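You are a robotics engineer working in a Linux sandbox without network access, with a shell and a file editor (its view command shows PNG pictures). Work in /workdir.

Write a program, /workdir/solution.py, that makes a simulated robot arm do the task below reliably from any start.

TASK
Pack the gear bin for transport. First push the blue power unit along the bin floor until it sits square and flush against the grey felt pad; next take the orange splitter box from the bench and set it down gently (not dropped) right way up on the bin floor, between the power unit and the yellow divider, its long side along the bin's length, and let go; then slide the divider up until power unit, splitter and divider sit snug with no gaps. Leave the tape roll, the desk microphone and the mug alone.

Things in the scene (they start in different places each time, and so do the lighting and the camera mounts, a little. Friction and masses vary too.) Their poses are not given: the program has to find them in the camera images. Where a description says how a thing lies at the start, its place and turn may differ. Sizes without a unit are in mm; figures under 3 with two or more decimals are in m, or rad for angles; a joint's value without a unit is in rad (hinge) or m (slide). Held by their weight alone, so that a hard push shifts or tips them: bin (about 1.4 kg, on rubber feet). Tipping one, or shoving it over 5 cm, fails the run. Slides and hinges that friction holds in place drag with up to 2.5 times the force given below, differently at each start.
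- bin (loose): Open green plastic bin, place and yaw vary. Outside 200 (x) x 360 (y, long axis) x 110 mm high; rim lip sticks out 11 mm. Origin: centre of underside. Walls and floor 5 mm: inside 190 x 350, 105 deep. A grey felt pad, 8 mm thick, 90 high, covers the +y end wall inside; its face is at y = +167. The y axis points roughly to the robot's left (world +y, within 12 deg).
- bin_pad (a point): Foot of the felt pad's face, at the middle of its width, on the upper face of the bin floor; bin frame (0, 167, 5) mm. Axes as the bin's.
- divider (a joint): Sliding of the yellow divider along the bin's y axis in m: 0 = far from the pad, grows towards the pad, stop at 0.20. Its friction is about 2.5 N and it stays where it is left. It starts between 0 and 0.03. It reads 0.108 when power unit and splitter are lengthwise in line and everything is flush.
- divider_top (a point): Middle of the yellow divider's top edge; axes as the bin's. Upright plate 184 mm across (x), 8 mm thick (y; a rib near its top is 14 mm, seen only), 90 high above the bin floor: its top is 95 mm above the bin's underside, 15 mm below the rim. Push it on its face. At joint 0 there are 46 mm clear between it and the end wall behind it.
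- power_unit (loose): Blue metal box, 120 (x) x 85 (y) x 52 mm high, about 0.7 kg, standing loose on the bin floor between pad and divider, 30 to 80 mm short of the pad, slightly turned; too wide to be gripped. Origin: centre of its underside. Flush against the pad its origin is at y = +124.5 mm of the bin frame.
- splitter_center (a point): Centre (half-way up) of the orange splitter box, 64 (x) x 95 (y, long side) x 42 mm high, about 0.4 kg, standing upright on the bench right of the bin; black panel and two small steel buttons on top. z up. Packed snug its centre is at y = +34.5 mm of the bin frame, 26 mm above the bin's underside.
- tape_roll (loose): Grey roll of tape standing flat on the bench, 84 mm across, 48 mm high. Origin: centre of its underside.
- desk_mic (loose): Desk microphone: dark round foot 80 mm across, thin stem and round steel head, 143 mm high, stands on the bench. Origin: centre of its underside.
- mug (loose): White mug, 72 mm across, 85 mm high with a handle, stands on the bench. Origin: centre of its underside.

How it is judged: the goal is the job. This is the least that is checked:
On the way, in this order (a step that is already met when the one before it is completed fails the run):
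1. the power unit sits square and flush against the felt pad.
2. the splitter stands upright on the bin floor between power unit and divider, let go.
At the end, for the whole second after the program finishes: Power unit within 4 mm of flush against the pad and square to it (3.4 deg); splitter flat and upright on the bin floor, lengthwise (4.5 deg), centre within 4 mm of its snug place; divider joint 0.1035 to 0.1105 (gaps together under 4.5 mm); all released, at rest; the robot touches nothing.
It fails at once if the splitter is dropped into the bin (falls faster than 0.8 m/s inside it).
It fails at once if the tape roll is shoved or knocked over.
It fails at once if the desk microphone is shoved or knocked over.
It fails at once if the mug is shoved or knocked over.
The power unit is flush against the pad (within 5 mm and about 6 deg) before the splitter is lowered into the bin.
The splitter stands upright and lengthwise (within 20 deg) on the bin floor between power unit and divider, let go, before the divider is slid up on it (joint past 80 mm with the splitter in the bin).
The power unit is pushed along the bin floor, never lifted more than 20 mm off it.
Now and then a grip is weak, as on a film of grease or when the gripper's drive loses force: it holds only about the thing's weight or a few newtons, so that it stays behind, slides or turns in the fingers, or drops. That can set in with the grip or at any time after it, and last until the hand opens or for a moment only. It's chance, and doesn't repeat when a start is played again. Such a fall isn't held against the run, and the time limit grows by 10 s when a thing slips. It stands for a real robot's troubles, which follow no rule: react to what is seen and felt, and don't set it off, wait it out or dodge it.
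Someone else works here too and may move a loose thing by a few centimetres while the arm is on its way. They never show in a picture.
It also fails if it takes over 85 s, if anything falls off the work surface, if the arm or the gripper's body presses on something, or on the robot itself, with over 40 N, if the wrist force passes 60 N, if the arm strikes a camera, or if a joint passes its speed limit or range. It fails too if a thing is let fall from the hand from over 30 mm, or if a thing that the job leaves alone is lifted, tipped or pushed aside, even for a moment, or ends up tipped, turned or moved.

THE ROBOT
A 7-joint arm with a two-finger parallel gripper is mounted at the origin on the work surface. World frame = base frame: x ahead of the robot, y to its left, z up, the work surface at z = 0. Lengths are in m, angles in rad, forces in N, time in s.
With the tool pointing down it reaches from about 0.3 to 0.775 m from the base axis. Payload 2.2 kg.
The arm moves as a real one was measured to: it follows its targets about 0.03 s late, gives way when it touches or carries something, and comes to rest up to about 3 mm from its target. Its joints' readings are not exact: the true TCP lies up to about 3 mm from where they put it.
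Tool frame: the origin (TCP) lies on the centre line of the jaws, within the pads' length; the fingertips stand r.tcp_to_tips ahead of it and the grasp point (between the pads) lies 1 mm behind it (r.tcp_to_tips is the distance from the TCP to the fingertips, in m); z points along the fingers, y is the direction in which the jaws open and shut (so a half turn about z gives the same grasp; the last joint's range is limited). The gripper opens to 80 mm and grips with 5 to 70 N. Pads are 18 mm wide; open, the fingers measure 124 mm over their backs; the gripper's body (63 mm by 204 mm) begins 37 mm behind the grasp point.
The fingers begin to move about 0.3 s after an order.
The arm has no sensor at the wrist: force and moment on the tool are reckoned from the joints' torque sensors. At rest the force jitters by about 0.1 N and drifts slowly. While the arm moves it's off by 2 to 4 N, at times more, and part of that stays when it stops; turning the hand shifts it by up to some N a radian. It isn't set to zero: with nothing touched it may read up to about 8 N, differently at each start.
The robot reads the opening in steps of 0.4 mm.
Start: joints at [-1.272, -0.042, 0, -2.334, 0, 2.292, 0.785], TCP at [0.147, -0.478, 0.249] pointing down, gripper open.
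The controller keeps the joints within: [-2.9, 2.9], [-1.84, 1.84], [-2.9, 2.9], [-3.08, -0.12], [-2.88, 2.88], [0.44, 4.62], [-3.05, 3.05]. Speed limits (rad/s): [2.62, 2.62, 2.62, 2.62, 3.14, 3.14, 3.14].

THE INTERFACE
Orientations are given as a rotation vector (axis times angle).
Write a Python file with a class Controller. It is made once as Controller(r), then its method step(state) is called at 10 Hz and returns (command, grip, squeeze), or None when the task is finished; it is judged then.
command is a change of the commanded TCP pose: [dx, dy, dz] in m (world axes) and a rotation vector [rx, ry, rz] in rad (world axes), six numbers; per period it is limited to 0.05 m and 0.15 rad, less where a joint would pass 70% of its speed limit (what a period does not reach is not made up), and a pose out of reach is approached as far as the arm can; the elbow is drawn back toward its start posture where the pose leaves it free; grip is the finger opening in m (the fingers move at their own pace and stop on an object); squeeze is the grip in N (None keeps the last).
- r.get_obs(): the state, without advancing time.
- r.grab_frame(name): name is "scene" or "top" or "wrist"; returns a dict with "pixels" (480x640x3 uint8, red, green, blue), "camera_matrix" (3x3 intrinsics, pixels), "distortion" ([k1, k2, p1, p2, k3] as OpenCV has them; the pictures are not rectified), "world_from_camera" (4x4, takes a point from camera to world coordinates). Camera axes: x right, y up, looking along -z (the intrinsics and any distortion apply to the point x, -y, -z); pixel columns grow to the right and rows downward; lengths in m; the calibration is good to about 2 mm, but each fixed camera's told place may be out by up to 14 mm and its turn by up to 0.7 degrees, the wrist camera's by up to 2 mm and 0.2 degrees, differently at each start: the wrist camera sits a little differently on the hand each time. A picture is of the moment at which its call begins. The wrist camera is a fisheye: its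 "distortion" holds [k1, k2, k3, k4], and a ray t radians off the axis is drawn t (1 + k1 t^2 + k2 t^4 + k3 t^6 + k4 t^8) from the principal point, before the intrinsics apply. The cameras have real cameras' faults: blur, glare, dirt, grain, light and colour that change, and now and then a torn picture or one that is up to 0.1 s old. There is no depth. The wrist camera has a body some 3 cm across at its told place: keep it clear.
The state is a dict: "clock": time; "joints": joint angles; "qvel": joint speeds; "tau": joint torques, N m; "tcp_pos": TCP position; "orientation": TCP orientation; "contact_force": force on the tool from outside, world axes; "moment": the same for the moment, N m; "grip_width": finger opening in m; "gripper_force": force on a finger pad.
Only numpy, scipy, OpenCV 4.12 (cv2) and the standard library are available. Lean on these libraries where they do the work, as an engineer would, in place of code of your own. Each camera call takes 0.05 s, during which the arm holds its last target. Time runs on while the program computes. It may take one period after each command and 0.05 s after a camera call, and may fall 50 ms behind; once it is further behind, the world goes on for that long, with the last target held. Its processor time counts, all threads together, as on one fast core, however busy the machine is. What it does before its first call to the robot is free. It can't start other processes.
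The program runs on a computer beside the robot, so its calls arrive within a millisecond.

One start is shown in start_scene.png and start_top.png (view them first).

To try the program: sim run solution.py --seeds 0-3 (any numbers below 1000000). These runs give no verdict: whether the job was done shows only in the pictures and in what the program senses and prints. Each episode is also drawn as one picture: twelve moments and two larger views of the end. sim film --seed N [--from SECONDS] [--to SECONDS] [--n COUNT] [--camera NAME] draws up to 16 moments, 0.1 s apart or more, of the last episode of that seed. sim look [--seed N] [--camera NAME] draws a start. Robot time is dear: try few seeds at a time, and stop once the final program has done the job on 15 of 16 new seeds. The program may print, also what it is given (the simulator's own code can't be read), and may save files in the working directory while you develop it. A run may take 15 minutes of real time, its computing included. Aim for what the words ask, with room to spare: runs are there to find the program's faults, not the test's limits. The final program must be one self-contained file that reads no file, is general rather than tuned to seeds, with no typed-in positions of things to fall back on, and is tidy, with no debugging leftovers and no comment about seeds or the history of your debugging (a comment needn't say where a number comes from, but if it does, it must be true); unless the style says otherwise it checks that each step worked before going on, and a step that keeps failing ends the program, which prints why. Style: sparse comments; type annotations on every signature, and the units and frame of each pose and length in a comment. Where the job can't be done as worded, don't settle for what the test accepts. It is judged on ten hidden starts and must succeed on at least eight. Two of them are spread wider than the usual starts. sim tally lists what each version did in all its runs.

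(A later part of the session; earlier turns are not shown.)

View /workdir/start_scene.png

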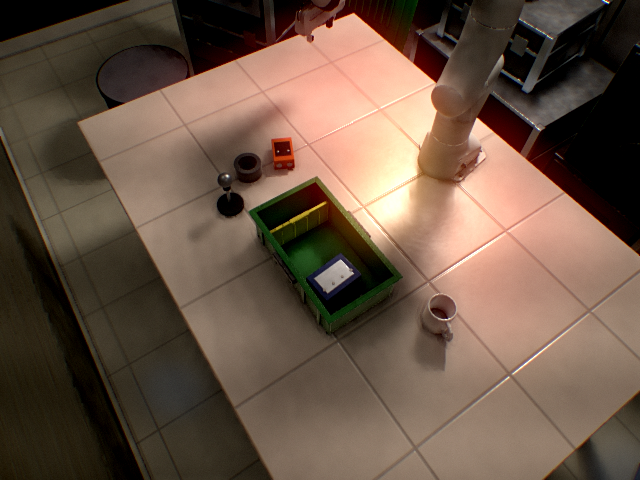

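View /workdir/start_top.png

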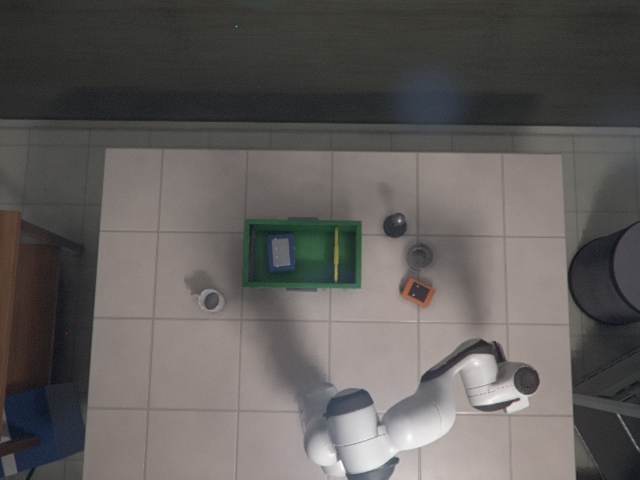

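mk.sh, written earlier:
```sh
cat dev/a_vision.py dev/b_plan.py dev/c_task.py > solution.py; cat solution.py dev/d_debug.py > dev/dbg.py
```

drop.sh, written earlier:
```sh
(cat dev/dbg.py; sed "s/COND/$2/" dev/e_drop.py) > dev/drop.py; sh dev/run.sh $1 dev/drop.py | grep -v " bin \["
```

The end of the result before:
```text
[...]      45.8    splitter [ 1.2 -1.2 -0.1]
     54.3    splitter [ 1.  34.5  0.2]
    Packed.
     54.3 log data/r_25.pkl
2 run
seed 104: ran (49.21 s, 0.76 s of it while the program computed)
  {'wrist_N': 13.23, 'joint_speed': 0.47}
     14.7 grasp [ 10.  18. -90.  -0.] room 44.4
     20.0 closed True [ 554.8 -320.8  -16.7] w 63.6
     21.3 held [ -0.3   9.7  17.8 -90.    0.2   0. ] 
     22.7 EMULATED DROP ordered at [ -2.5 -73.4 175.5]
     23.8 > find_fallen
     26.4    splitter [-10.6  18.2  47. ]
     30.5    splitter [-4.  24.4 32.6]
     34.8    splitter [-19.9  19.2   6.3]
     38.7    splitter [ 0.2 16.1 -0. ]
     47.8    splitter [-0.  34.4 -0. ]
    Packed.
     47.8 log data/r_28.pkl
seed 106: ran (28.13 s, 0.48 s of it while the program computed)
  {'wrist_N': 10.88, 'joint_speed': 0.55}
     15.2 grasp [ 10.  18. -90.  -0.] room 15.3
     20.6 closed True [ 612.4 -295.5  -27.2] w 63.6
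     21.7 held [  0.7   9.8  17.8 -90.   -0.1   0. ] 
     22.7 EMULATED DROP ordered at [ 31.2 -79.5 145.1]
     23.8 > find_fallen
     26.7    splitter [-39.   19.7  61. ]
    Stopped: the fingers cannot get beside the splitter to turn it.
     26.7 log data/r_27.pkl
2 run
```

```bash
cd /workdir; PYTHONPATH=dev python3 - <<'E'
from sub import *
sub('dev/a_vision.py',('''    def without(self''','''    def shows_panel(self, at: Array) -> bool:
        """Whether the splitter found at the world pose `at` has its black panel uppermost."""
        plan = self.around(SPLITTER, at, 0.0, 100)
        spots = np.array([(x, y, SPLITTER_SIZE[2]) for y in (-0.038, 0.038, -0.008, 0.008)
                          for x in np.linspace(-0.018, 0.018, 5)])
        ends, middle = sample(plan.tint(SPLITTER), plan.project(apply(at, spots)).reshape(2, -1, 2))
        return np.median(middle) < 0.5 * np.median(ends)

    def without(self'''))
sub('dev/b_plan.py',("np.radians(48)","np.radians(52)"),
(", y_range: tuple[float, float], far_x: float) ->",", y_range: tuple[float, float]) ->"),
("with the hand's y within `y_range` and the splitter within `far_x` (m).","with the hand's y kept within `y_range` (m)."),
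("if (abs(tip_x) > NUDGE_X or","if (not NUDGE_INNER_X < side * tip_x < NUDGE_X or"),
("> far_x","> NUDGE_X - NUDGE_STANDOFF"),
("NUDGE_STANDOFF = ","NUDGE_INNER_X = 0.021  # m, bin frame: further in, the camera would near the opposite wall\nNUDGE_STANDOFF = "),
("    last = side * (outside + min(0.0, side * x - PIVOT_BEHIND * abs(turn)))","    last = side * np.clip(outside + side * x - PIVOT_BEHIND * abs(turn), NUDGE_INNER_X, outside)"),
("np.abs(np.hypot(x, y) - 0.54) < 0.23","np.abs(np.hypot(x, y) - 0.54) < 0.24"))
sub('dev/c_task.py',
('''        right = self.bin @ pose(y=-0.42)
        fit, _ = yield from self.see("splitter", lambda v: v.locate(SPLITTER, right, 0.24, 1.6), "top")
''','''        beside, bin_corners = pose(self.bin[0, 3], self.bin[1, 3] - 0.45), apply(self.bin, BIN.points)
        fit, _ = yield from self.see(
            "splitter", lambda v: v.without(bin_corners).locate(SPLITTER, beside, 0.28, 1.6), "top")
'''),
("for slid, swung in ((0, 0), (0.014, 0), (0.008, 0.35), (0.008, -0.35))]\n        if fit.support < 0.7:\n            fit = max(fit, *others, key=lambda f: f.support)\n","XX"),
('''        fit, *others = [view.fit(SPLITTER, lambda v: pads @ pose(*v[:3], pitch=v[3]) @ splitter,
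                                 np.array([0, 0, slid, swung]))
                        XX''','''
        def fit_from(slid: float, swung: float) -> Fit:
            return view.fit(SPLITTER, lambda v: pads @ pose(*v[:3], pitch=v[3]) @ splitter,
                            np.array([0, 0, slid, swung]))

        fit = fit_from(0.0, 0.0)
        if fit.support < 0.7:
            others = [fit_from(0.01, swung) for swung in np.linspace(-0.7, 0.7, 5)]
            fit = max(fit, *others, key=lambda f: f.support)
'''),
('''        if np.abs(apply(held @ np.linalg.inv(lifted) - np.eye(4), SPLITTER.points)[:, 2]).max() > 0.008:
            yield from self.set_down(lifted, self.bin[2, 3])
''','''        slip = np.abs(apply(held @ np.linalg.inv(lifted), SPLITTER.points) - SPLITTER.points).max(axis=0)
        if slip[1] > 0.013 or slip[2] > 0.008:
            if not (yield from self.set_down(lifted, self.bin[2, 3])):
                raise Failure("the splitter has slipped and cannot be put back on the bench")
'''),
('''        fit, _ = yield from self.see("fallen splitter", lambda v: v.locate(SPLITTER, near, 0.19, 1.6))
''','''        fit, view = yield from self.see("fallen splitter", lambda v: v.locate(SPLITTER, near, 0.19, 1.6))
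        x, y, _ = self.in_bin(fit.at)
        if not view.shows_panel(fit.at) or abs(x) < 0.11 and abs(y) < 0.19:
            raise Failure("the splitter slipped and has not landed upright on the bench or the bin floor")
'''),
('''1.6))
        return self.in_bin(fit.at)''','''1.6))
        if not self.bin_view.shows_panel(fit.at):
            raise Failure("the splitter is not the right way up")
        return self.in_bin(fit.at)'''),
)
between('dev/c_task.py',"        free = yield from arm.move(at(touching","        arm.carrying = False\n        yield from arm.fingers(0.076)",'''        rest = arm.force
        free = yield from arm.move(at(touching + 0.008), 0.17, limit=9.0)
        if not arm.dropped:
            yield from arm.wait(0.2)
            if arm.at[2, 3] > surface + max(touching + 0.02, SPLITTER_SIZE[2] + 0.008):
                yield from arm.move(top, 0.17, np.inf)
                return False
            tilted = touching > standing + 0.003
            if tilted:
                arm.squeeze = 8.0  # lets the splitter swing level as it lands
            yield from arm.slide(at(standing - 0.008), 0.015, arm.force if free else rest,
                                 9.0 if tilted else 6.0)
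''')
between('dev/c_task.py',"    def align_splitter","    def nudge",'''    def align_splitter(self) -> Steps:
        """Turn the standing splitter lengthwise and bring it to the middle of the bin's width."""
        start = yield from self.inspect_splitter()
        for _ in range(7):
            x, _, turn = start
            if abs(turn) < 0.06 and abs(x) < 0.004:
                return
            y_range = (self.divider_face + BODY_HALF_LENGTH + 0.004, PAD_Y - BODY_HALF_LENGTH - 0.004)
            squaring = squaring_stroke(start, 1 if x > 0 else -1, y_range) if abs(turn) < 0.45 else []
            turning = max((turning_stroke(start, side, y_range) for side in (1, -1)), key=len)
            if squaring:
                yield from self.nudge(squaring, 0.05)
            elif len(turning) > 5:
                yield from self.nudge(turning, 0.0)
            else:
                yield from self.drag_clear(start)
            start = yield from self.inspect_splitter()
        if abs(start[2]) > 0.1:
            raise Failure("the splitter will not turn lengthwise")

    def drag_clear(self, start: Array) -> Steps:
        """Draw the splitter by its top to where the fingers can get beside it.

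        `start` is its x, y (m) and yaw (rad) in the bin frame.
        """
        arm = self.arm
        arm.opening = 0.0
        top = FLOOR_Z + SPLITTER_SIZE[2]
        turn = start[2]
        goal = np.array([0.008 * np.sign(turn), PLACE_Y - 0.025 * max(abs(turn) - PLACE_TURN, 0)])
        x, y = np.clip(start[:2], (-0.055, -0.07), (0.055, 0.045))
        yield from arm.go(self.bin @ hand(x, y, OVER_RIM, roll=ROLL))
        yield from arm.fingers(0.0)
        if (yield from arm.move(self.bin @ hand(x, y, top + 0.008, roll=ROLL), 0.1, limit=8.0)):
            yield from arm.wait(0.2)
            yield from arm.slide(self.bin @ hand(x, y, top - 0.01, roll=ROLL), 0.02, arm.force, 9.0)
            way = self.bin[:3, :2] @ (goal - start[:2])
            yield from arm.move(pose(*way) @ arm.target, 0.07, limit=14.0)
            yield from arm.wait(0.2)
        yield from arm.rise(OVER_RIM)

''')
sub('dev/c_task.py',('''    def nudge(self, path: list[Array]) -> Steps:
        """Go down beside the splitter, push along the world poses `path`, and come up again."""
        arm = self.arm
''','''    def nudge(self, stroke: list[Array], opening: float) -> Steps:
        """Go down beside the splitter with the fingers `opening` (m) apart, push along the hand
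        poses `stroke` (bin frame), and come up again."""
        arm = self.arm
        arm.opening = opening
        path = [self.bin @ at for at in stroke]
'''),("roll=0.21","roll=ROLL"),("GOOD_FIT = ","ROLL = 0.21  # rad: lifts one end of the hand's body over the divider\nGOOD_FIT = "))
sub('dev/d_debug.py',("'recover_splitter'","'drag_clear'"))
sub('dev/clr.py',("(9,0)","(999,0)"))
E
sh dev/mk.sh; sh dev/drop.sh 106,101,102,107 "p[1,3]>-0.08"
```

```text
seed 106: ran (62.21 s, 0.96 s of it while the program computed)
  {'wrist_N': 14.03, 'joint_speed': 0.55}
     15.1 grasp [ 10.  18. -90.  -0.] room 15.3
     20.5 closed True [ 612.4 -295.5  -27.2] w 63.6
     21.6 held [  0.7   9.8  17.8 -90.   -0.1   0. ] 
     22.8 EMULATED DROP ordered at [ 27.8 -69.3 145. ]
     23.9 > find_fallen
     26.8    splitter [-37.7  16.7  64.8]
     26.8 > drag_clear
     32.2    splitter [ 7.9 11.1 56.3]
     37.3    splitter [-10.4  -3.3  14.7]
     41.3    splitter [  4.6 -11.    2.1]
     45.2    splitter [ 0.7 -9.9  0.5]
     54.1    splitter [ 1.5 37.4  0. ]
     60.8    splitter [ 0.4 34.1  0.1]
    Packed.
     60.8 log data/r_32.pkl
seed 101: ran (49.94 s, 0.89 s of it while the program computed)
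  {'wrist_N': 13.75, 'joint_speed': 0.48}
     14.6 grasp [  5.  18. -90.  -0.] room 12.0
     19.4 closed True [ 517.  -254.5   -0.5] w 63.6
     20.5 held [  0.3   8.1  17.9 -90.    0.1   0. ] 
     21.6 EMULATED DROP ordered at [-20.7 -78.8 146.2]
     22.8 > find_fallen
     25.7    splitter [-29.2   9.6  64.6]
     25.7 > drag_clear
     30.8    splitter [ 6.7 11.3 57.6]
     35.7    splitter [-11.4  -4.7  16. ]
     39.7    splitter [  3.9 -12.1   3.1]
     48.4    splitter [ 5.3 34.4  0.2]
    Packed.
     48.4 log data/r_29.pkl
seed 102: ran (57.36 s, 0.96 s of it while the program computed)
  {'wrist_N': 13.97, 'joint_speed': 0.68}; upsets: ['splitter was moved 26 mm at 14.1 s']
     15.1 grasp [  5.  18. -90.  -0.] room 9.3
     20.3 closed True [ 543.5 -317.4  -15.5] w 63.6
     21.7 held [ -0.1   4.8  17.7 -90.    0.1   0. ] 
     23.0 EMULATED DROP ordered at [ 29.6 -72.9 176.9]
     24.1 > find_fallen
     26.7    splitter [-32.2   6.5  73.7]
     26.7 > drag_clear
     31.6    splitter [ 7.6  7.4 67.4]
     37.2    splitter [ -7.5 -11.8  25.4]
     42.0    splitter [ 21.8 -24.6   8.3]
     46.7    splitter [  0.6 -19.3   0.2]
     55.9    splitter [ 0.7 34.6  0. ]
    Packed.
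     55.9 log data/r_31.pkl
seed 107: ran (49.72 s, 0.87 s of it while the program computed)
  {'wrist_N': 7.96, 'joint_speed': 0.51}
     15.1 grasp [ 10.  18. -90.  -0.] room 21.1
     20.0 closed True [ 463.2 -368.2   -2.3] w 63.6
     21.4 held [  0.6   9.2  18.2 -90.   -0.2   0. ] 
     22.6 EMULATED DROP ordered at [-32.2 -70.  177.5]
     23.7 > find_fallen
     26.4    splitter [40.1 12.8 39.8]
     26.4 > drag_clear
     30.9    splitter [12.7 16.3 48.8]
     35.9    splitter [-8.9  3.1  4.6]
     39.6    splitter [1.6 1.1 0.2]
     48.1    splitter [ 1.6 34.2  0.2]
    Packed.
     48.1 log data/r_30.pkl
4 run
```

```bash
cd /workdir; python3 dev/clr.py 29 30 31 32; cat > dev/t7.py <<'E'
import sys,pickle;sys.path.insert(0,'.')
from solution import *
rows=[]
for n,tt in((32,54),(32,60.7),(30,48)):
    L=pickle.load(open(f'data/r_{n}.pkl','rb'))
    t,cam,f,bl,B,S,at=min(L['frames'],key=lambda x:abs(x[0]-tt)); v=View(f,bl)
    fit=v.locate(SPLITTER,B@pose(0,-.01,FLOOR_Z),.07,1.6);print(planar(np.linalg.inv(B)@fit.at),fit.support)
    p=v.around(SPLITTER,fit.at,.01,480);im=np.ascontiguousarray(p.rgb[...,::-1]).astype('u1');t=p.tint(SPLITTER);t=np.dstack([(t-t.min())/np.ptp(t)*255]*3).astype('u1')
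    for q in p.project(apply(fit.at,p.outline(SPLITTER,fit.at)[0])): cv2.circle(im,tuple(np.round(q).astype(int)),1,(255,255,0),-1)
    rows.append(np.hstack([f['pixels'][...,::-1],cv2.resize(im,(480,480)),cv2.resize(t,(480,480))]))
cv2.imwrite('m.png',np.vstack(rows))
E
python3 dev/t7.py
```

View /workdir/m.png

```text
29 {'cam': (31.1, 33.3), 'body': (3.4, 37.5), 'fing': (10.8, 37.2)} q7 -0.83 1.90
30 {'cam': (31.0, 33.8), 'body': (2.2, 32.8), 'fing': (7.5, 31.9)} q7 -1.03 1.73
31 {'cam': (31.0, 44.3), 'body': (0.0, 39.1), 'fing': (4.7, 39.0)} q7 -0.90 2.09
32 {'cam': (30.8, 43.3), 'body': (5.7, 38.8), 'fing': (10.9, 48.0)} q7 -0.95 2.38
[0.00011467 0.03989459 0.00148828] 0.8017241379310345
[0.00039767 0.03414456 0.002401  ] 0.7966101694915254
[0.00144438 0.03401695 0.00177172] 0.7966101694915254
```

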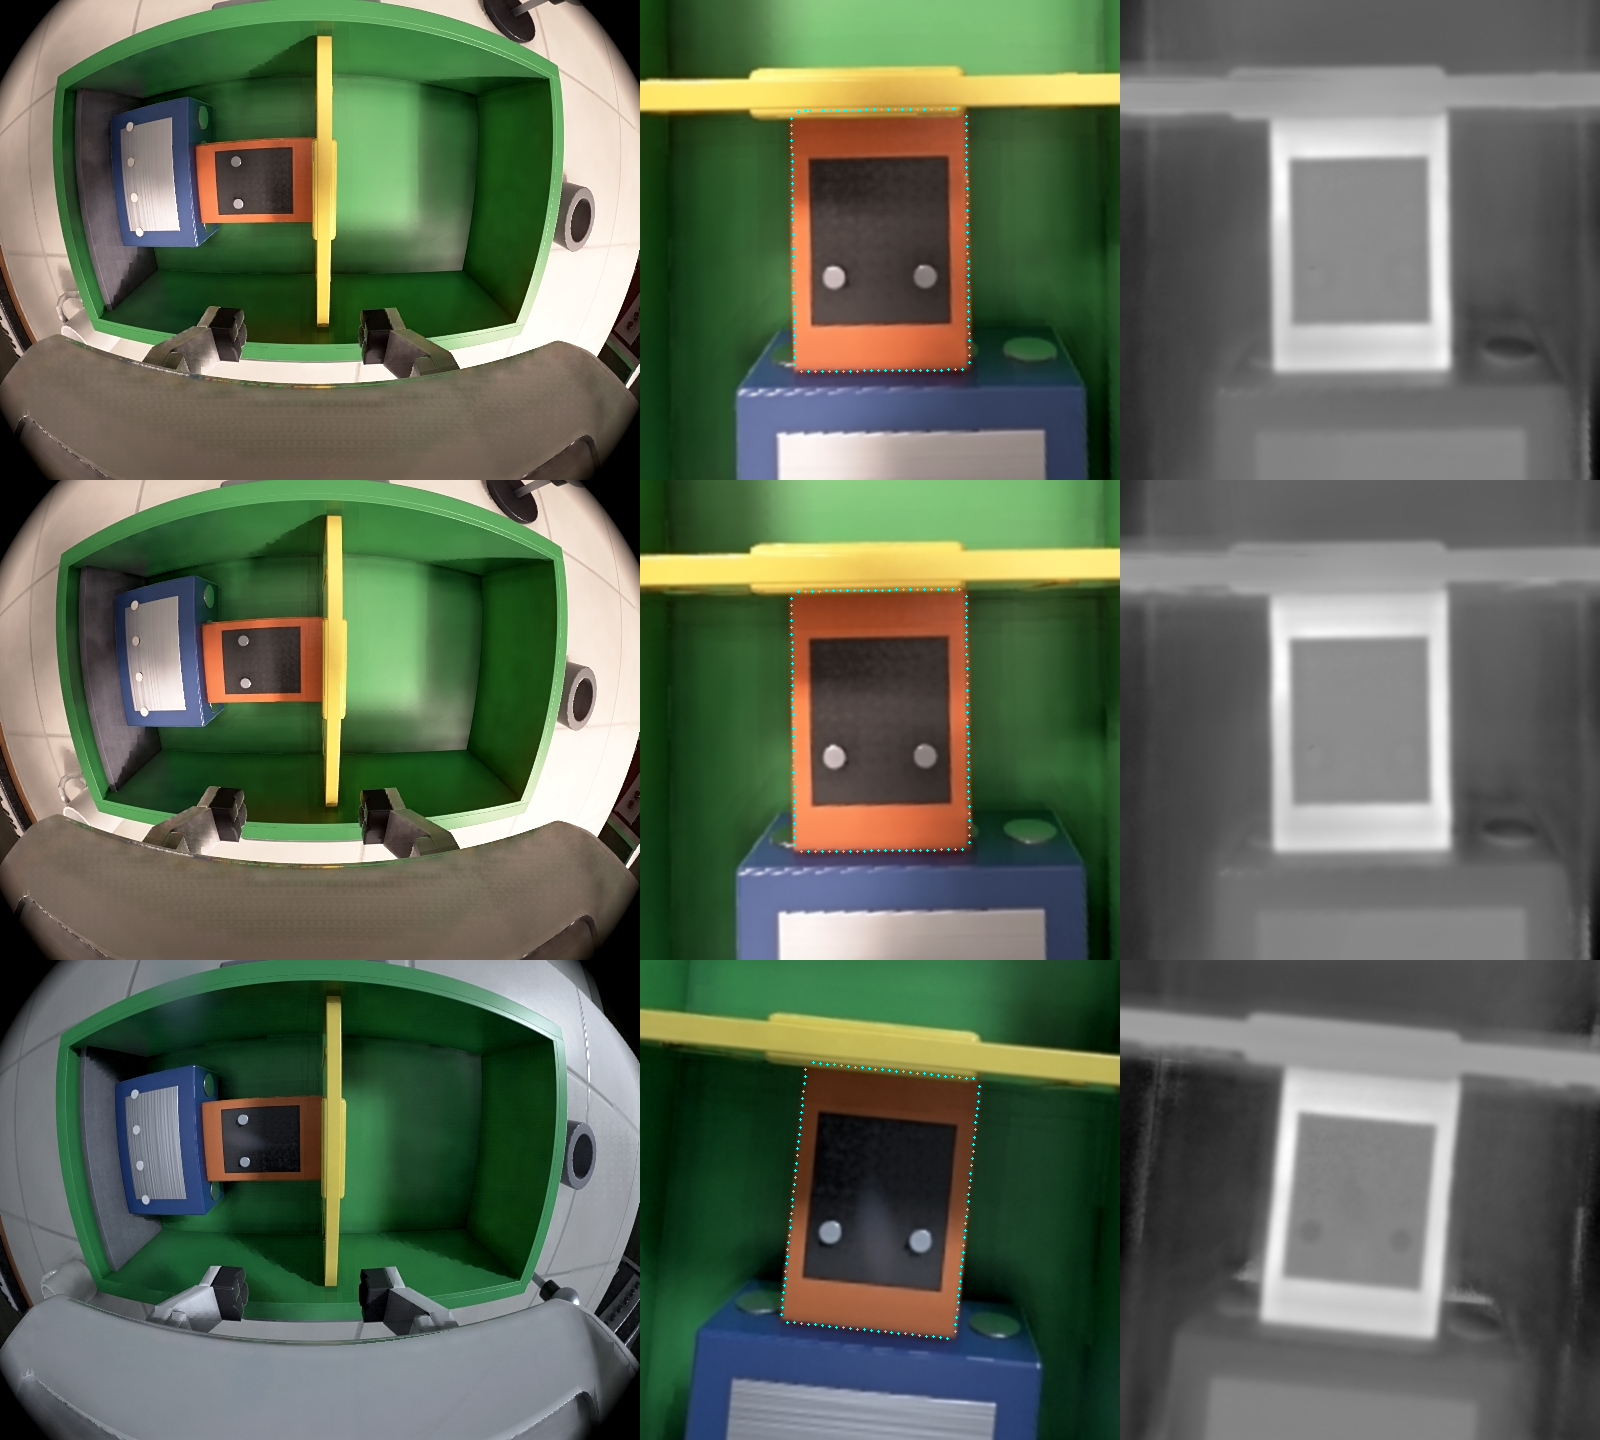

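```bash
cd /workdir; grep -A32 "^seed 106" /tmp/o | grep "bin \["; grep -A45 "^seed 106" /tmp/o | grep "bin \[" | tail -3; python3 dev/f.py 32 48.2 52
PYTHONPATH=dev python3 - <<'E'
from sub import *
sub('dev/b_plan.py',("np.radians(16)","np.radians(20)"),("NUDGE_STANDOFF = 0.013","NUDGE_STANDOFF = 0.0155"),("INNER_X = 0.021","INNER_X = 0.025"))
sub('dev/c_task.py',("hand(-0.05, 0.0, height)","hand(-0.05, 0.02, height)"))
E
sh dev/mk.sh
```

```text
      3.2 bin [512.4  62.1  -0.8] z 0.1 unit [13.9 51.8 -4.6] div 20.4
     12.9 bin [512.3  62.3  -0.8] z 0.3 unit [ 11.1 124.7   0.1] div -0.8
     25.7 bin [512.3  62.3  -0.8] z 0.3 unit [ 11.1 124.6  -0. ] div -0.9
     26.8 bin [512.3  62.6  -0.8] z 0.3 unit [ 10.8 124.7  -0.1] div -1.3
     32.2 bin [512.4  62.5  -0.8] z 0.3 unit [ 10.7 124.7   0. ] div -1.4
     37.3 bin [512.4  62.5  -0.8] z 0.3 unit [ 10.8 124.6  -0. ] div -1.4
     41.3 bin [512.4  62.5  -0.8] z 0.3 unit [ 10.7 124.7   0. ] div -1.4
     45.2 bin [512.3  62.5  -0.8] z 0.2 unit [ 10.8 124.6  -0.1] div -1.4
     54.1 bin [512.   68.2  -0.9] z 0.3 unit [ 10.7 124.7  -0. ] div 107.1
     60.8 bin [512.   68.2  -0.9] z 0.2 unit [ 10.7 124.7  -0.1] div 107.2
      3.5 bin [575.  128.7   2.4] z 0.2 unit [-6.1 90.9 -2. ] div 24.1
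     12.4 bin [575.  128.4   2.4] z 0.3 unit [ -6.1 124.6  -0. ] div -0.5
48.3 [   0.  -134.4   81. ] [ 1.1 -2.4 -0.5] [ -0.7 -11.   -1. ] w50.2 3
48.4 [   0.  -128.4   79. ] [ 1.1 -6.7  1.3] [ -1.6 -12.9   4. ] w50.2 3
48.5 [   0.  -122.4   77. ] [ 1.1 -9.   3. ] [ -2.1 -12.9   6.3] w50.2 3
48.6 [   0.  -116.4   75. ] [ 1.1 -7.   4.3] [ -0.5 -12.4   7.3] w50.2 3
48.7 [   0.  -110.4   73. ] [ 1.1 -6.   4.8] [ -0.4 -11.7   7.3] w50.2 3
48.8 [   0.  -104.4   73. ] [ 1.2 -6.9  3. ] [ -0.1 -11.9   6.8] w50.2 3
48.9 [  0.  -98.4  73. ] [ 1.2 -7.4  2.7] [ -1.5 -12.7   7.1] w50.2 3
49.0 [  0.  -92.4  73. ] [ 1.2 -7.   2.4] [ -1.1 -12.7   5.9] w50.2 3
49.1 [  0.  -86.4  73. ] [ 1.2 -6.7  2.2] [ -2.  -12.5   6.4] w50.2 3
49.2 [  0.  -80.4  73. ] [ 1.2 -6.9  2.1] [ -2.2 -13.3   6.4] w50.2 3
49.3 [  0.  -74.4  73. ] [ 1.2 -7.   2.1] [ -1.2 -12.8   6.3] w50.2 3
49.4 [  0.  -68.4  73. ] [ 1.2 -6.9  2.1] [ -1.  -11.9   6. ] w50.2 3
49.5 [  0.  -62.4  73. ] [ 1.2 -7.6  2.2] [ -1.2 -13.3   5.8] w50.2 4
49.6 [  0.  -56.4  73. ] [ 1.1 -8.3  2.2] [ -2.3 -14.    6.2] w50.2 4
49.7 [  0.  -50.4  73. ] [ 1.1 -7.9  2.2] [ -0.7 -13.7   5.1] w50.2 4
49.8 [  0.  -44.4  73. ] [ 1.  -7.5  2.2] [  0.2 -13.6   3.7] w50.2 4
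49.9 [  0.  -39.3  73. ] [ 1.  -7.   2.3] [  2.5 -13.3   3.9] w50.2 4
50.0 [  0.  -35.9  73. ] [ 0.9 -6.6  2.3] [  2.3 -13.6   4. ] w50.2 3
50.1 [  0.  -33.7  73. ] [ 0.9 -6.5  2.3] [  1.4 -13.5   3.9] w50.2 3
50.2 [  0.  -32.1  73. ] [ 0.9 -6.7  2.3] [  1.3 -13.8   4. ] w50.2 4
50.3 [  0.  -30.7  73. ] [ 0.9 -6.8  2.3] [  1.3 -13.8   3.6] w50.2 4
50.4 [  0.  -29.3  73. ] [ 0.9 -6.7  2.3] [  0.8 -13.7   3.3] w50.2 4
50.5 [  0.  -27.9  73. ] [ 0.9 -6.6  2.3] [  0.8 -13.8   4.1] w50.2 4
50.6 [  0.  -26.5  73. ] [ 0.9 -6.5  2.3] [  0.4 -13.    4.2] w50.2 4
50.7 [  0.  -25.1  73. ] [ 0.9 -6.5  2.3] [  0.3 -13.3   3.8] w50.2 4
50.8 [  0.  -23.7  73. ] [ 0.9 -6.5  2.3] [  0.6 -13.1   3.9] w50.2 4
50.9 [  0.  -22.3  73. ] [ 0.9 -7.6  2.3] [ -0.2 -15.3   4.9] w50.2 5
51.0 [  0.  -20.9  73. ] [ 0.9 -8.9  2.3] [  0.2 -16.8   5.2] w50.2 6
51.1 [  0.  -19.5  73. ] [ 0.9 -9.8  2.3] [ -0.3 -17.2   5.3] w50.2 6
51.2 [  0.  -18.1  73. ] [ 0.7 -9.1  2.3] [  0.2 -16.2   5. ] w50.2 5
51.3 [  0.  -16.7  73. ] [ 0.6 -8.3  2.3] [  0.  -16.3   5. ] w50.2 5
51.4 [  0.  -17.9  73.8] [ 0.6 -6.5  1.5] [  0.1 -13.8   4. ] w50.2 4
51.5 [  0.  -20.7  75.8] [ 0.6 -3.8 -0.4] [ -0.2 -10.3   2.3] w50.2 2
51.6 [  0.  -24.   78.2] [ 0.7 -0.8 -2.2] [-0.8 -6.1  0.3] w50.2 0
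51.7 [  0.  -26.8  80.2] [ 1.2  0.9 -1.5] [-0.5 -4.5  0.7] w50.2 0
51.8 [  0. -28.  81.] [ 1.4 -0.8  0.3] [-0.7 -5.8  0.3] w50.2 0
51.9 [  0.  -28.   87.1] [ 1.4 -1.7 -3.6] [-1.1 -5.3 -0.6] w50.2 0
52.0 [  0.  -28.  100.4] [ 2.2 -1.6 -7.7] [-1.  -5.8 -1.9] w50.2 0
```

```bash
cd /workdir; python3 - <<'E'
import re,numpy as np
for blk in re.split(r'\nseed (?=\d+: ran)',open('dev/all.log').read()):
    v=[[float(x) for x in re.findall(r'-?\d+\.\d*',l)[1:5]] for l in blk.split('\n') if 'tape [' in l]
    if v: print(blk[:8].split(':')[0],v[0],np.ptp(v,axis=0).round(1))
E
cat solution.py; awk 'length>105' solution.py | wc -l
```

```text
seed 100 [649.8, -225.8, 563.8, -387.8] [0. 0. 2. 8.]
101 [628.9, -214.9, 476.9, -420.9] [0. 0. 2. 0.]
102 [486.6, -449.6, 492.6, -233.6] [2. 0. 0. 2.]
103 [452.3, -436.7, 450.3, -212.7] [0. 0. 2. 2.]
104 [453.3, -406.1, 641.3, -198.1] [0. 2. 0. 2.]
105 [445.9, -267.5, 581.9, -243.5] [0. 0. 0. 2.]
106 [488.6, -269.6, 734.6, -181.6] [2. 0. 2. 2.]
107 [598.2, -281.1, 446.2, -235.1] [0. 0. 0. 2.]
100 [649.8, -225.8, 563.8, -387.8] [0.1 0.6 2.1 8.6]
103 [452.3, -436.7, 450.3, -212.7] [1.3 0.  2.7 0. ]
104 [453.3, -406.1, 641.3, -198.1] [0. 2. 0. 2.]
106 [488.7, -269.6, 732.7, -179.6] [2. 0. 0. 4.]
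106 [488.6, -269.5, 734.6, -181.5] [2. 0. 2. 2.]
101 [628.9, -214.9, 476.9, -420.9] [0. 0. 2. 0.]
102 [486.7, -449.6, 492.7, -233.6] [2. 0. 0. 2.]
107 [598.2, -281.1, 446.2, -235.1] [0. 0. 0. 2.]
"""Pack the gear bin: power unit to the pad, splitter in, divider up.

The hand is longer than the bin is wide, so it cannot take the splitter down to the floor
lengthwise. It sets it down diagonally and then turns it on the floor with the fingertips.

Lengths are in m, angles in rad, forces in N. A pose is a 4x4 matrix. The hand frame has the
tool's axes and its origin between the fingertips. The bin frame is that of the task.
"""
from __future__ import annotations

from dataclasses import dataclass
from itertools import product
from typing import Any, Callable, Generator, Sequence

import cv2
import numpy as np
from scipy.optimize import least_squares
from scipy.spatial.transform import Rotation

cv2.setNumThreads(1)

Array = np.ndarray
Steps = Generator[Array, None, Any]

PERIOD = 0.1  # s

# Bin frame, m.
FLOOR_Z = 0.005
RIM_Z = 0.110
WALL_X = 0.095
PAD_Y = 0.167
DIVIDER_HOME_Y = -0.125  # mid-plane at joint 0
DIVIDER_SNUG = 0.108  # joint value

# Sizes along each thing's own x, y, z, m.
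UNIT_SIZE = np.array([0.120, 0.085, 0.052])
SPLITTER_SIZE = np.array([0.064, 0.095, 0.042])
BEVEL = 0.001  # rounded edges make the two boxes look this much smaller
DIVIDER_SIZE = np.array([0.184, 0.008, 0.090])
TAPE_RADIUS, TAPE_BORE_RADIUS, TAPE_HEIGHT = 0.042, 0.0285, 0.048
MIC_FOOT_RADIUS, MIC_FOOT_HEIGHT = 0.040, 0.010
MIC_HEAD_RADIUS, MIC_HEAD_Z = 0.021, 0.122

# Hand frame, m.
BODY_HALF_LENGTH = 0.104
FINGER_HALF_WIDTH = 0.010
PAD_BEHIND_TIPS = 0.009
MAX_OPENING = 0.080


class Failure(Exception):
    """A step that cannot be completed."""


def pose(x: float = 0.0, y: float = 0.0, z: float = 0.0, yaw: float = 0.0, pitch: float = 0.0,
         roll: float = 0.0) -> Array:
    """Pose from a place (m) and intrinsic z-y-x angles (rad), in the caller's frame."""
    out = np.eye(4)
    out[:3, :3] = Rotation.from_euler("ZYX", [yaw, pitch, roll]).as_matrix()
    out[:3, 3] = x, y, z
    return out


DOWN = pose(roll=np.pi)


def hand(x: float, y: float, z: float, yaw: float = 0.0, pitch: float = 0.0,
         roll: float = 0.0) -> Array:
    """Hand pose (m, rad, caller's frame), pointing down with the camera towards `yaw`.

    Pitch raises the camera; roll raises the end of the body that is at -y when yaw is 0.
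    """
    return pose(x, y, z, yaw, -pitch, -roll) @ DOWN


def hand_coordinates(at: Array) -> Array:
    """The six arguments of `hand` (m, rad) for the hand pose `at`, in the same frame."""
    angles = Rotation.from_matrix((at @ DOWN)[:3, :3]).as_euler("ZYX")
    return np.r_[at[:3, 3], angles * [1, -1, -1]]


def apply(frame: Array, points: Array) -> Array:
    """Points (m) given in `frame`, in the frame's parent."""
    return points @ frame[:3, :3].T + frame[:3, 3]


def fold(angle: float) -> float:
    """A box's yaw (rad) brought within a quarter turn of zero."""
    return (angle + np.pi / 2) % np.pi - np.pi / 2


def planar(at: Array) -> Array:
    """x, y (m) and folded yaw (rad) of the pose `at`, in the same frame."""
    return np.array([at[0, 3], at[1, 3], fold(np.arctan2(at[1, 0], at[0, 0]))])


def corners(low: Sequence[float], high: Sequence[float]) -> Array:
    """Corners of the box between two points (m, caller's frame)."""
    return np.array(list(product(*zip(low, high))))


def block(size: Array) -> Array:
    """Corners (m) of a box of `size` (m) about the centre of its underside."""
    return corners(size * [-0.5, -0.5, 0], size * [0.5, 0.5, 1])


def circle(radius: float, count: int) -> Array:
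    """Points (m) round the origin of a plane."""
    angle = np.linspace(0, 2 * np.pi, count, endpoint=False)
    return radius * np.c_[np.cos(angle), np.sin(angle)]


# ---------------------------------------------------------------------------------- seeing


@dataclass(frozen=True)
class Shape:
    colour: tuple[float, float, float]  # weights of red, green and blue that make it stand out
    points: Array  # m, own frame; their convex hull is the outline

    @property
    def radius(self) -> float:
        """Largest distance (m) from the shape's own z axis."""
        return np.linalg.norm(self.points[:, :2], axis=1).max()


BIN = Shape((-0.7, 1.0, -0.3),
            np.r_[corners((-0.111, -0.191, RIM_Z - 0.004), (0.111, 0.191, RIM_Z)),
                  corners((-0.100, -0.180, 0.0), (0.100, 0.180, 0.010))])
UNIT = Shape((-0.5, -0.5, 1.0), block(UNIT_SIZE - BEVEL))
SPLITTER = Shape((1.0, -0.8, -0.2), block(SPLITTER_SIZE - BEVEL))
DIVIDER_TOP = Shape((1.0, 0.0, -0.7), block(DIVIDER_SIZE)[1::2])


class Plan:
    """A picture redrawn on a level plane; columns run along world x, rows along world y."""

    def __init__(self, frame: dict, blinds: list[Array], z: float, centre: Array, half: float,
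                 scale: float) -> None:
        """`blinds` are occluders' corners; all in m, world frame; `scale` is m per pixel."""
        camera = frame["world_from_camera"]
        self.eye, self.z, self.scale = camera[:3, 3], z, scale
        self.origin = centre[:2] - half
        size = (int(2 * half / scale),) * 2
        offset = np.r_[self.origin, z] - self.eye
        rays = np.diag([1, -1, -1]) @ camera[:3, :3].T @ np.c_[np.eye(3)[:, :2] * scale, offset]
        lens = cv2.fisheye if len(frame["distortion"]) == 4 else cv2
        u, v = lens.initUndistortRectifyMap(frame["camera_matrix"], frame["distortion"], np.eye(3),
                                            np.linalg.inv(rays / scale), size, cv2.CV_32FC1)
        rows, columns = frame["pixels"].shape[:2]
        seen = ((u > 1) & (u < columns - 2) & (v > 1) & (v < rows - 2)).astype(np.uint8)
        for blind in blinds:
            below = np.minimum(blind, [np.inf, np.inf, self.eye[2] - 0.003])
            cv2.fillConvexPoly(seen, cv2.convexHull(self.project(below).astype(np.int32)), 0)
        self.seen = cv2.erode(seen, np.ones((5, 5), np.uint8)).astype(np.float32)
        picture = cv2.remap(frame["pixels"], u, v, cv2.INTER_LINEAR)
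        self.rgb = cv2.GaussianBlur(picture.astype(np.float32), (0, 0), 0.8)

    def project(self, points: Array) -> Array:
        """Pixels at which points (m, world frame) appear."""
        rays = points - self.eye
        hits = self.eye[:2] + rays[:, :2] * (self.z - self.eye[2]) / rays[:, 2:]
        return (hits - self.origin) / self.scale

    def tint(self, shape: Shape) -> Array:
        """How strongly each pixel has the shape's colour, relative to the light round it."""
        light = cv2.blur(cv2.transform(self.rgb, np.ones((1, 3))), (41, 41))
        return cv2.transform(self.rgb, np.array([shape.colour])) / (light + 40)

    def edges(self, image: Array, faint: float) -> Array:
        """Downhill direction of `image` at each pixel, fading out where the step is `faint`."""
        slope = -np.dstack([cv2.Sobel(image, -1, 1, 0), cv2.Sobel(image, -1, 0, 1)]) / 4
        weight = self.seen / (cv2.magnitude(slope[..., 0], slope[..., 1]) + faint)
        return slope * weight[..., None]

    def outline(self, shape: Shape, at: Array) -> tuple[Array, Array]:
        """Outline points (m, own frame) of a shape at a world pose, and their outward normals."""
        pixels = self.project(apply(at, shape.points))
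        hull = cv2.convexHull(pixels.astype(np.float32), returnPoints=False).ravel()
        sides = pixels[np.roll(hull, -1)] - pixels[hull]
        lengths = np.linalg.norm(sides, axis=1)
        counts = (120 * lengths / lengths.sum()).astype(int)
        points = [np.linspace(shape.points[a], shape.points[b], n + 2)[1:-1]
                  for a, b, n in zip(hull, np.roll(hull, -1), counts)]
        return np.vstack(points), np.repeat(sides[:, ::-1] * [1, -1] / lengths[:, None], counts, 0)


def sample(image: Array, pixels: Array) -> Array:
    return cv2.remap(image, pixels.astype(np.float32), None, cv2.INTER_LINEAR)


def correlate(field: Array, offsets: Array, vectors: Array) -> Array:
    """At each pixel, the mean agreement of a vector field with `vectors` at pixel `offsets`."""
    reach = int(np.abs(offsets).max()) + 2
    kernel = np.zeros((2 * reach + 1, 2 * reach + 1, 2), np.float32)
    columns, rows = np.round(offsets + reach).astype(int).T
    np.add.at(kernel, (rows, columns), vectors / len(vectors))
    return sum(cv2.filter2D(field[..., i], -1, kernel[..., i], borderType=cv2.BORDER_CONSTANT)
               for i in range(2))


@dataclass
class Fit:
    values: Array  # the model's parameters
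    at: Array  # pose, world frame
    support: float  # share of the outline in view that lies on an edge of the right colour


class View:
    """One picture, and what can be measured in it."""

    def __init__(self, frame: dict, blinds: list[Array]) -> None:
        """`blinds` are the corners (m, world frame) of boxes that block the view."""
        self.frame, self.blinds = frame, blinds

    def plan(self, z: float, centre: Array, half: float, scale: float) -> Plan:
        """Square of half-width `half` about `centre` at height `z` (m, world frame)."""
        return Plan(self.frame, self.blinds, z, centre, half, scale)

    def around(self, shape: Shape, at: Array, margin: float, pixels: int) -> Plan:
        """Plan of a shape at a world pose, `margin` (m) wider and `pixels` across."""
        half = shape.radius + margin + 0.02
        return self.plan(apply(at, shape.points)[:, 2].max(), at[:3, 3], half, 2 * half / pixels)

    def search(self, shape: Shape, near: Array, reach: float, turns: Array) -> Array:
        """Rough world pose within `reach` (m) of the world pose `near`, turned by one of `turns`."""
        plan = self.around(shape, near, reach, 130 if reach < 0.2 else 250)
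        field = plan.edges(plan.tint(shape), 0.06)
        middle = (near[:2, 3] - plan.origin) / plan.scale
        found = []
        for turn in turns:
            at = near @ pose(yaw=turn)
            points, normals = plan.outline(shape, at)
            votes = correlate(field, plan.project(apply(at, points)) - middle, normals)
            _, score, _, peak = cv2.minMaxLoc(votes)
            at[:2, 3] = plan.origin + np.array(peak) * plan.scale
            found.append((score, at))
        return max(found, key=lambda item: item[0])[1]

    def fit(self, shape: Shape, model: Callable[[Array], Array], values: Array) -> Fit:
        """Fit the outline; `model` turns parameters (m, rad) into the shape's world pose."""
        plan = self.around(shape, model(values), 0.03, 400 if shape is BIN else 300)
        colour = plan.tint(shape)
        support, tolerance = 0.0, max(0.0015, 0.0025 * (plan.eye[2] - plan.z))
        for reach in (16, 7, 4):  # pixels
            points, normals = plan.outline(shape, model(values))
            pixels = plan.project(apply(model(values), points))
            along = np.arange(-reach, reach + 0.1, 0.5)
            probes = pixels[:, None] + along[None, :, None] * normals[:, None]
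            profile = sample(colour, probes)
            drop = profile[:, :-6] - profile[:, 6:]
            peak = drop.max(axis=1)
            crest = np.maximum(drop - 0.8 * peak[:, None], 0) + 1e-9
            edge = pixels + normals * (crest @ along[3:-3] / crest.sum(axis=1))[:, None]
            visible = sample(plan.seen, probes[:, 2 * reach - 6:2 * reach + 7]).min(axis=1) > 0.99
            use = visible & (peak > max(0.015, 0.25 * np.percentile(peak, 80)))
            if use.sum() < 15:
                return Fit(values, model(values), 0.0)

            def misfit(trial: Array) -> Array:
                moved = plan.project(apply(model(trial), points[use]))
                return np.sum((moved - edge[use]) * normals[use], axis=1)

            result = least_squares(misfit, values, loss="cauchy", f_scale=reach / 5, x_scale="jac",
                                   ftol=1e-3, max_nfev=8)
            values = result.x
            support = np.sum(np.abs(result.fun) * plan.scale < tolerance) / visible.sum()
        return Fit(values, model(values), support)

    def locate(self, shape: Shape, near: Array, reach: float, spread: float) -> Fit:
        """A level thing within `reach` (m) and `spread` (rad) of the world pose `near`."""
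        step = max(0.1, 0.011 / shape.radius)
        rough = self.search(shape, near, reach, step * np.arange(-(spread // step), spread / step))
        return self.fit(shape, lambda v: pose(v[0], v[1], near[2, 3], v[2]), planar(rough))

    def shows_panel(self, at: Array) -> bool:
        """Whether the splitter found at the world pose `at` has its black panel uppermost."""
        plan = self.around(SPLITTER, at, 0.0, 100)
        spots = np.array([(x, y, SPLITTER_SIZE[2]) for y in (-0.038, 0.038, -0.008, 0.008)
                          for x in np.linspace(-0.018, 0.018, 5)])
        ends, middle = sample(plan.tint(SPLITTER), plan.project(apply(at, spots)).reshape(2, -1, 2))
        return np.median(middle) < 0.5 * np.median(ends)

    def without(self, *things: Array) -> View:
        """The same picture with more boxes (corners in m, world frame) masked out."""
        return View(self.frame, self.blinds + list(things))


class Clutter:
    """Finds the tape roll and the microphone by their circles, summed over several views."""

    HALF, SCALE = 0.30, 0.002  # m, and m per pixel

    def __init__(self, centre: Array) -> None:
        """`centre` (m, world frame) is the middle of the area watched."""
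        self.centre = centre[:2].copy()
        self.tape_votes: Array | float = 0.0
        self.mic_votes: Array | float = 0.0

    def rings(self, view: View, z: float, radii: Sequence[float], dark: bool) -> Array:
        """Votes for circles of `radii` at height `z` (m, world frame), dark inside if asked."""
        plan = view.plan(z, self.centre, self.HALF, self.SCALE)
        field = plan.edges(-np.log(plan.rgb.sum(axis=2) + 30), 0.12)
        normals = np.tile(circle(1.0, 90), (len(radii), 1))
        offsets = normals * np.repeat(radii, 90)[:, None] / self.SCALE
        if dark:
            return correlate(field, offsets, normals)

        def doubled(v: Array) -> Array:
            return np.stack([v[..., 0] ** 2 - v[..., 1] ** 2, 2 * v[..., 0] * v[..., 1]], axis=-1)

        return correlate(doubled(field), offsets, doubled(normals))

    def add(self, view: View, weight: float = 1.0) -> None:
< truncated lines 331-813 >
...35:
                yield from arm.press(at(UNIT_FACE_Y - back), 0.06, 13.0)
            else:
                yield from arm.slide(at(0.03), 0.06, arm.force, 11.0)
        yield from arm.rise(OVER_RIM)

    def open_divider(self) -> Steps:
        """Slide the divider back to its stop, which makes room for the hand."""
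        arm = self.arm
        arm.opening = 0.02
        back = arm.opening / 2 + 0.014
        start = self.divider_face + back + 0.012
        yield from arm.move(self.bin @ hand(0, start + 0.015, OVER_RIM))
        yield from arm.fingers(arm.opening)
        yield from arm.move(self.bin @ hand(0, start, 0.081), 0.1, limit=9.0)
        home = self.divider_face - self.divider + back + 0.002
        yield from arm.press(self.bin @ hand(0, home, 0.081), 0.04, 12.0, beyond=0.0, sink=0.007)
        yield from arm.move(self.bin @ hand(0, home + 0.015, OVER_RIM), limit=np.inf)

    # The splitter.

    def measure_splitter(self, view: View) -> Fit:
        near = pose(self.splitter[0, 3], self.splitter[1, 3], self.bin[2, 3])
        return view.locate(SPLITTER, near, 0.09, 1.6)

    def bring_splitter(self) -> Steps:
        for _ in range(4):
            self.arm.opening = GRASP_OPENING
            held, mic = yield from self.pick_splitter()
            if (yield from self.place_splitter(held, mic)):
                return
            if (yield from self.find_fallen()):
                return
        raise Failure("the splitter keeps slipping from the fingers")

    def find_fallen(self) -> Steps:
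        """Find the splitter again after a slip. True if it stands on the bin floor."""
        arm = self.arm
        arm.carrying = False
        arm.opening = GRASP_OPENING
        near = pose(*arm.at[:2, 3], self.bin[2, 3])
        yield from arm.rise(OVER_ALL)
        if self.in_bin(near)[1] > -0.26:
            yield from self.inspect_bin()
            fit = self.bin_view.locate(SPLITTER, self.bin @ pose(0, -0.01, FLOOR_Z), 0.07, 1.6)
            x, y, _ = self.in_bin(fit.at)
            if fit.support > 0.6 and abs(x) < WALL_X and self.divider_face < y < UNIT_FACE_Y:
                return True
        yield from arm.go(self.view_of(near))
        fit, view = yield from self.see("fallen splitter", lambda v: v.locate(SPLITTER, near, 0.19, 1.6))
        x, y, _ = self.in_bin(fit.at)
        if not view.shows_panel(fit.at) or abs(x) < 0.11 and abs(y) < 0.19:
            raise Failure("the splitter slipped and has not landed upright on the bench or the bin floor")
        self.splitter = fit.at
        return False

    @staticmethod
    def view_of(at: Array) -> Array:
        """World hand pose from which the camera overlooks the bench round the world pose `at`."""
        return hand(at[0, 3], at[1, 3], 0.23, -0.5) @ pose(-0.06)

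    def pick_splitter(self) -> Steps:
        """Grip the splitter from above; returns the hand's pose in its frame and the microphone's
        x, y (m, world frame). Where there is no room, it is first moved with a leaning hand."""
        arm = self.arm
        clutter = Clutter(self.splitter[:2, 3])

        def look() -> Steps:
            fit, view = yield from self.see("splitter", self.measure_splitter)
            self.splitter = fit.at
            clutter.add(view.without(apply(fit.at, SPLITTER.points), apply(self.bin, BIN.points)))
            return obstacles(self.bin, *clutter.places(), fit.at[:3, 3])

        clutter.add(self.bin_view.without(apply(self.bin, BIN.points)), 0.3)
        yield from arm.rise(OVER_ALL)
        yield from arm.go(self.view_of(self.splitter))
        things = yield from look()
        for _ in range(6):
            held, room = best_grasp(self.splitter, UPRIGHT_GRASPS, things)
            shifted = None
            if room < 0.006:
                held, room = best_grasp(self.splitter, LEANING_GRASPS, things)
                shifted = plan_shift(self.splitter, held, things)
                if room < 0.003 or shifted is None:
                    raise Failure("there is no room for the hand round the splitter")
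            yield from arm.go(self.backed_off(self.splitter @ held, OVER_ALL))
            things = yield from look()
            if hand_room((self.splitter @ held)[None], things)[0] < min(room - 0.003, 0.006):
                continue
            if (yield from self.close_on_splitter(held)):
                if shifted is None:
                    return held, clutter.places()[1]
                yield from self.shift_splitter(held, shifted)
            arm.carrying = False
            yield from arm.fingers(GRASP_OPENING)
            yield from arm.go(self.backed_off(arm.target, OVER_ALL))
            things = yield from look()
        raise Failure("cannot get a grip on the splitter")

    @staticmethod
    def backed_off(at: Array, z: float) -> Array:
        """The world hand pose `at`, drawn back along the fingers to height `z` (m)."""
        return at @ pose(z=(z - at[2, 3]) / at[2, 2])

    def close_on_splitter(self, held: Array) -> Steps:
        """Go down to `held` (splitter's frame) and grip; False if it has moved or is not gripped."""
        arm = self.arm
        planned = self.splitter
        yield from arm.move(self.backed_off(planned @ held, OVER_ALL))
        yield from arm.go(self.backed_off(planned @ held, 0.062), 0.25)
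        fit, _ = yield from self.see("splitter", lambda v: v.locate(SPLITTER, planned, 0.04, 0.5))
        x, y, turn = planar(np.linalg.inv(planned) @ fit.at)
        self.splitter = planned @ pose(x, y, 0, turn)
        if np.hypot(x, y) > 0.006 or abs(turn) > 0.05:
            return False
        if not (yield from arm.move(self.splitter @ held, 0.09, limit=8.0)):
            return False
        yield from arm.fingers(0.0, 50.0)
        arm.carrying = True
        return not arm.dropped

    def shift_splitter(self, held: Array, goal: Array) -> Steps:
        """Skim the splitter, gripped at `held` (its frame), over the bench to the world pose `goal`."""
        arm = self.arm
        lift = pose(z=0.004)
        if ((yield from arm.move(lift @ arm.target))
                and (yield from arm.move(lift @ goal @ held, 0.12, limit=12.0))):
            self.splitter = goal
        yield from arm.move(pose(z=-0.004) @ arm.target, 0.03)

    def check_grip(self, view: View, held: Array) -> Array:
        """The hand's pose in the splitter's frame, which may have slid or swung from `held`."""
        pads = self.arm.at @ pose(z=-PAD_BEHIND_TIPS)
        splitter = pose(z=PAD_BEHIND_TIPS) @ np.linalg.inv(held)
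        view = View(view.frame, view.blinds[:1])  # the fingers are behind its edges

        def fit_from(slid: float, swung: float) -> Fit:
            return view.fit(SPLITTER, lambda v: pads @ pose(*v[:3], pitch=v[3]) @ splitter,
                            np.array([0, 0, slid, swung]))

        fit = fit_from(0.0, 0.0)
        if fit.support < 0.7:
            others = [fit_from(0.01, swung) for swung in np.linspace(-0.7, 0.7, 5)]
            fit = max(fit, *others, key=lambda f: f.support)
        return np.linalg.inv(fit.at) @ self.arm.at if fit.support > GOOD_FIT else held

    def set_down(self, held: Array, surface: float) -> Steps:
        """Lower the splitter until it stands flat at height `surface` (m, world frame) and let go.

        `held` is the hand's pose in its frame. Returns False if it meets something higher up.
        """
        arm = self.arm
        top = arm.target

        def at(z: float) -> Array:
            return pose(z=surface + z - top[2, 3]) @ top

        touching = apply(np.linalg.inv(held), block(SPLITTER_SIZE))[:, 2].max()
        standing = (held @ pose(z=-PAD_BEHIND_TIPS))[2, 3] - PAD_BEHIND_TIPS
        rest = arm.force
        free = yield from arm.move(at(touching + 0.008), 0.17, limit=9.0)
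        if not arm.dropped:
            yield from arm.wait(0.2)
            if arm.at[2, 3] > surface + max(touching + 0.02, SPLITTER_SIZE[2] + 0.008):
                yield from arm.move(top, 0.17, np.inf)
                return False
            tilted = touching > standing + 0.003
            if tilted:
                arm.squeeze = 8.0  # lets the splitter swing level as it lands
            yield from arm.slide(at(standing - 0.008), 0.015, arm.force if free else rest,
                                 9.0 if tilted else 6.0)
        arm.carrying = False
        yield from arm.fingers(0.076)
        return True

    def place_splitter(self, held: Array, mic: Array) -> Steps:
        """Carry it over and stand it diagonally in the bin; False if it slipped on the way.

        `held` is the hand's pose in the splitter's frame, `mic` an x, y (m) in the world frame.
        """
        arm = self.arm
        heading = PLACE_TURN + hand_coordinates(held)[3]
        start = arm.target[:2, 3]
        way = (self.bin @ pose(0, PLACE_Y))[:2, 3] - start
        passing = start + way * np.clip((mic - start) @ way / (way @ way), 0, 1)
        height = held[2, 3] + (0.160 if np.linalg.norm(passing - mic) < 0.11 else RIM_Z + 0.020)
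        yield from arm.move(pose(z=height - arm.target[2, 3]) @ arm.target, 0.2)
        if arm.dropped:
            return False
        yield from arm.wait(PERIOD)
        lifted = self.check_grip(arm.view(), held)
        slip = np.abs(apply(held @ np.linalg.inv(lifted), SPLITTER.points) - SPLITTER.points).max(axis=0)
        if slip[1] > 0.013 or slip[2] > 0.008:
            if not (yield from self.set_down(lifted, self.bin[2, 3])):
                raise Failure("the splitter has slipped and cannot be put back on the bench")
            return False
        for _ in range(2):
            over = hand(0, PLACE_Y + held[1, 3] * np.cos(PLACE_TURN), height, heading)
            yield from arm.go(self.bin @ over)
            if arm.dropped:
                return False
            view = arm.view()
            held = self.check_grip(view, held)
            load = apply(arm.at @ np.linalg.inv(held), SPLITTER.points)
            fit = view.without(load).locate(BIN, self.bin, 0.05, 0.15)
            if fit.support > GOOD_FIT and np.abs(self.in_bin(fit.at) * [1, 1, 0.1]).max() > 0.003:
                self.bin = fit.at
                yield from arm.go(self.bin @ over)
            if (yield from self.set_down(held, self.bin[2, 3] + FLOOR_Z)):
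                yield from arm.rise(OVER_RIM)
                return True
        raise Failure("something in the bin is in the splitter's way")

    def inspect_splitter(self) -> Steps:
        """Look into the bin; returns the splitter's x, y (m) and yaw (rad) in the bin frame."""
        yield from self.inspect_bin(0.15)
        near = self.bin @ pose(0, -0.01, FLOOR_Z)
        fit = yield from self.see_in_bin("splitter", lambda v: v.locate(SPLITTER, near, 0.07, 1.6))
        if not self.bin_view.shows_panel(fit.at):
            raise Failure("the splitter is not the right way up")
        return self.in_bin(fit.at)

    def align_splitter(self) -> Steps:
        """Turn the standing splitter lengthwise and bring it to the middle of the bin's width."""
        start = yield from self.inspect_splitter()
        for _ in range(7):
            x, _, turn = start
            if abs(turn) < 0.06 and abs(x) < 0.004:
                return
            y_range = (self.divider_face + BODY_HALF_LENGTH + 0.004, PAD_Y - BODY_HALF_LENGTH - 0.004)
            squaring = squaring_stroke(start, 1 if x > 0 else -1, y_range) if abs(turn) < 0.45 else []
            turning = max((turning_stroke(start, side, y_range) for side in (1, -1)), key=len)
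            if squaring:
                yield from self.nudge(squaring, 0.05)
            elif len(turning) > 5:
                yield from self.nudge(turning, 0.0)
            else:
                yield from self.drag_clear(start)
            start = yield from self.inspect_splitter()
        if abs(start[2]) > 0.1:
            raise Failure("the splitter will not turn lengthwise")

    def drag_clear(self, start: Array) -> Steps:
        """Draw the splitter by its top to where the fingers can get beside it.

        `start` is its x, y (m) and yaw (rad) in the bin frame.
        """
        arm = self.arm
        arm.opening = 0.0
        top = FLOOR_Z + SPLITTER_SIZE[2]
        turn = start[2]
        goal = np.array([0.008 * np.sign(turn), PLACE_Y - 0.025 * max(abs(turn) - PLACE_TURN, 0)])
        x, y = np.clip(start[:2], (-0.055, -0.07), (0.055, 0.045))
        yield from arm.go(self.bin @ hand(x, y, OVER_RIM, roll=ROLL))
        yield from arm.fingers(0.0)
        if (yield from arm.move(self.bin @ hand(x, y, top + 0.008, roll=ROLL), 0.1, limit=8.0)):
            yield from arm.wait(0.2)
            yield from arm.slide(self.bin @ hand(x, y, top - 0.01, roll=ROLL), 0.02, arm.force, 9.0)
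            way = self.bin[:3, :2] @ (goal - start[:2])
            yield from arm.move(pose(*way) @ arm.target, 0.07, limit=14.0)
            yield from arm.wait(0.2)
        yield from arm.rise(OVER_RIM)

    def nudge(self, stroke: list[Array], opening: float) -> Steps:
        """Go down beside the splitter with the fingers `opening` (m) apart, push along the hand
        poses `stroke` (bin frame), and come up again."""
        arm = self.arm
        arm.opening = opening
        path = [self.bin @ at for at in stroke]
        yield from arm.go(pose(z=OVER_RIM - NUDGE_Z) @ path[0])
        yield from arm.fingers(arm.opening)
        if (yield from arm.move(path[0], 0.12, limit=8.0)):
            rest = arm.force
            for at in path[1:]:
                if (yield from arm.slide(at, 0.045, rest, 11.0)):
                    break
            yield from arm.wait(PERIOD)
            way = path[0][:3, 3] - path[-1][:3, 3]
            yield from arm.move(pose(*0.005 * way / np.linalg.norm(way)) @ arm.target, limit=np.inf)
        yield from arm.rise(OVER_RIM)

    # The divider.

    def close_divider(self) -> Steps:
        """Push from behind with both fingers, the hand across the bin and its body above the rim."""
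        arm = self.arm
        arm.opening = 0.05

        def behind(joint: float, z: float = 0.081) -> Array:
            y = DIVIDER_HOME_Y + joint - DIVIDER_SIZE[1] / 2 - FINGER_HALF_WIDTH
            return self.bin @ hand(0, y, z, np.pi / 2)

        for _ in range(3):
            yield from arm.go(behind(self.divider - 0.012, RIM_Z + 0.02))
            if (yield from arm.move(behind(self.divider - 0.012), 0.12, limit=8.0)):
                yield from arm.wait(PERIOD)
                yield from arm.press(behind(DIVIDER_SNUG), 0.06, 18.0, sink=0.008)
            yield from arm.rise(RIM_Z + 0.01)
            _, y, turn = yield from self.inspect_splitter()
            if (self.unit_flush and abs(self.divider - DIVIDER_SNUG) < 0.0025 and abs(turn) < 0.04
                    and abs(UNIT_FACE_Y - SPLITTER_SIZE[1] / 2 - y) < 0.0025):
                return
        raise Failure("the load will not close up snug")
1
```

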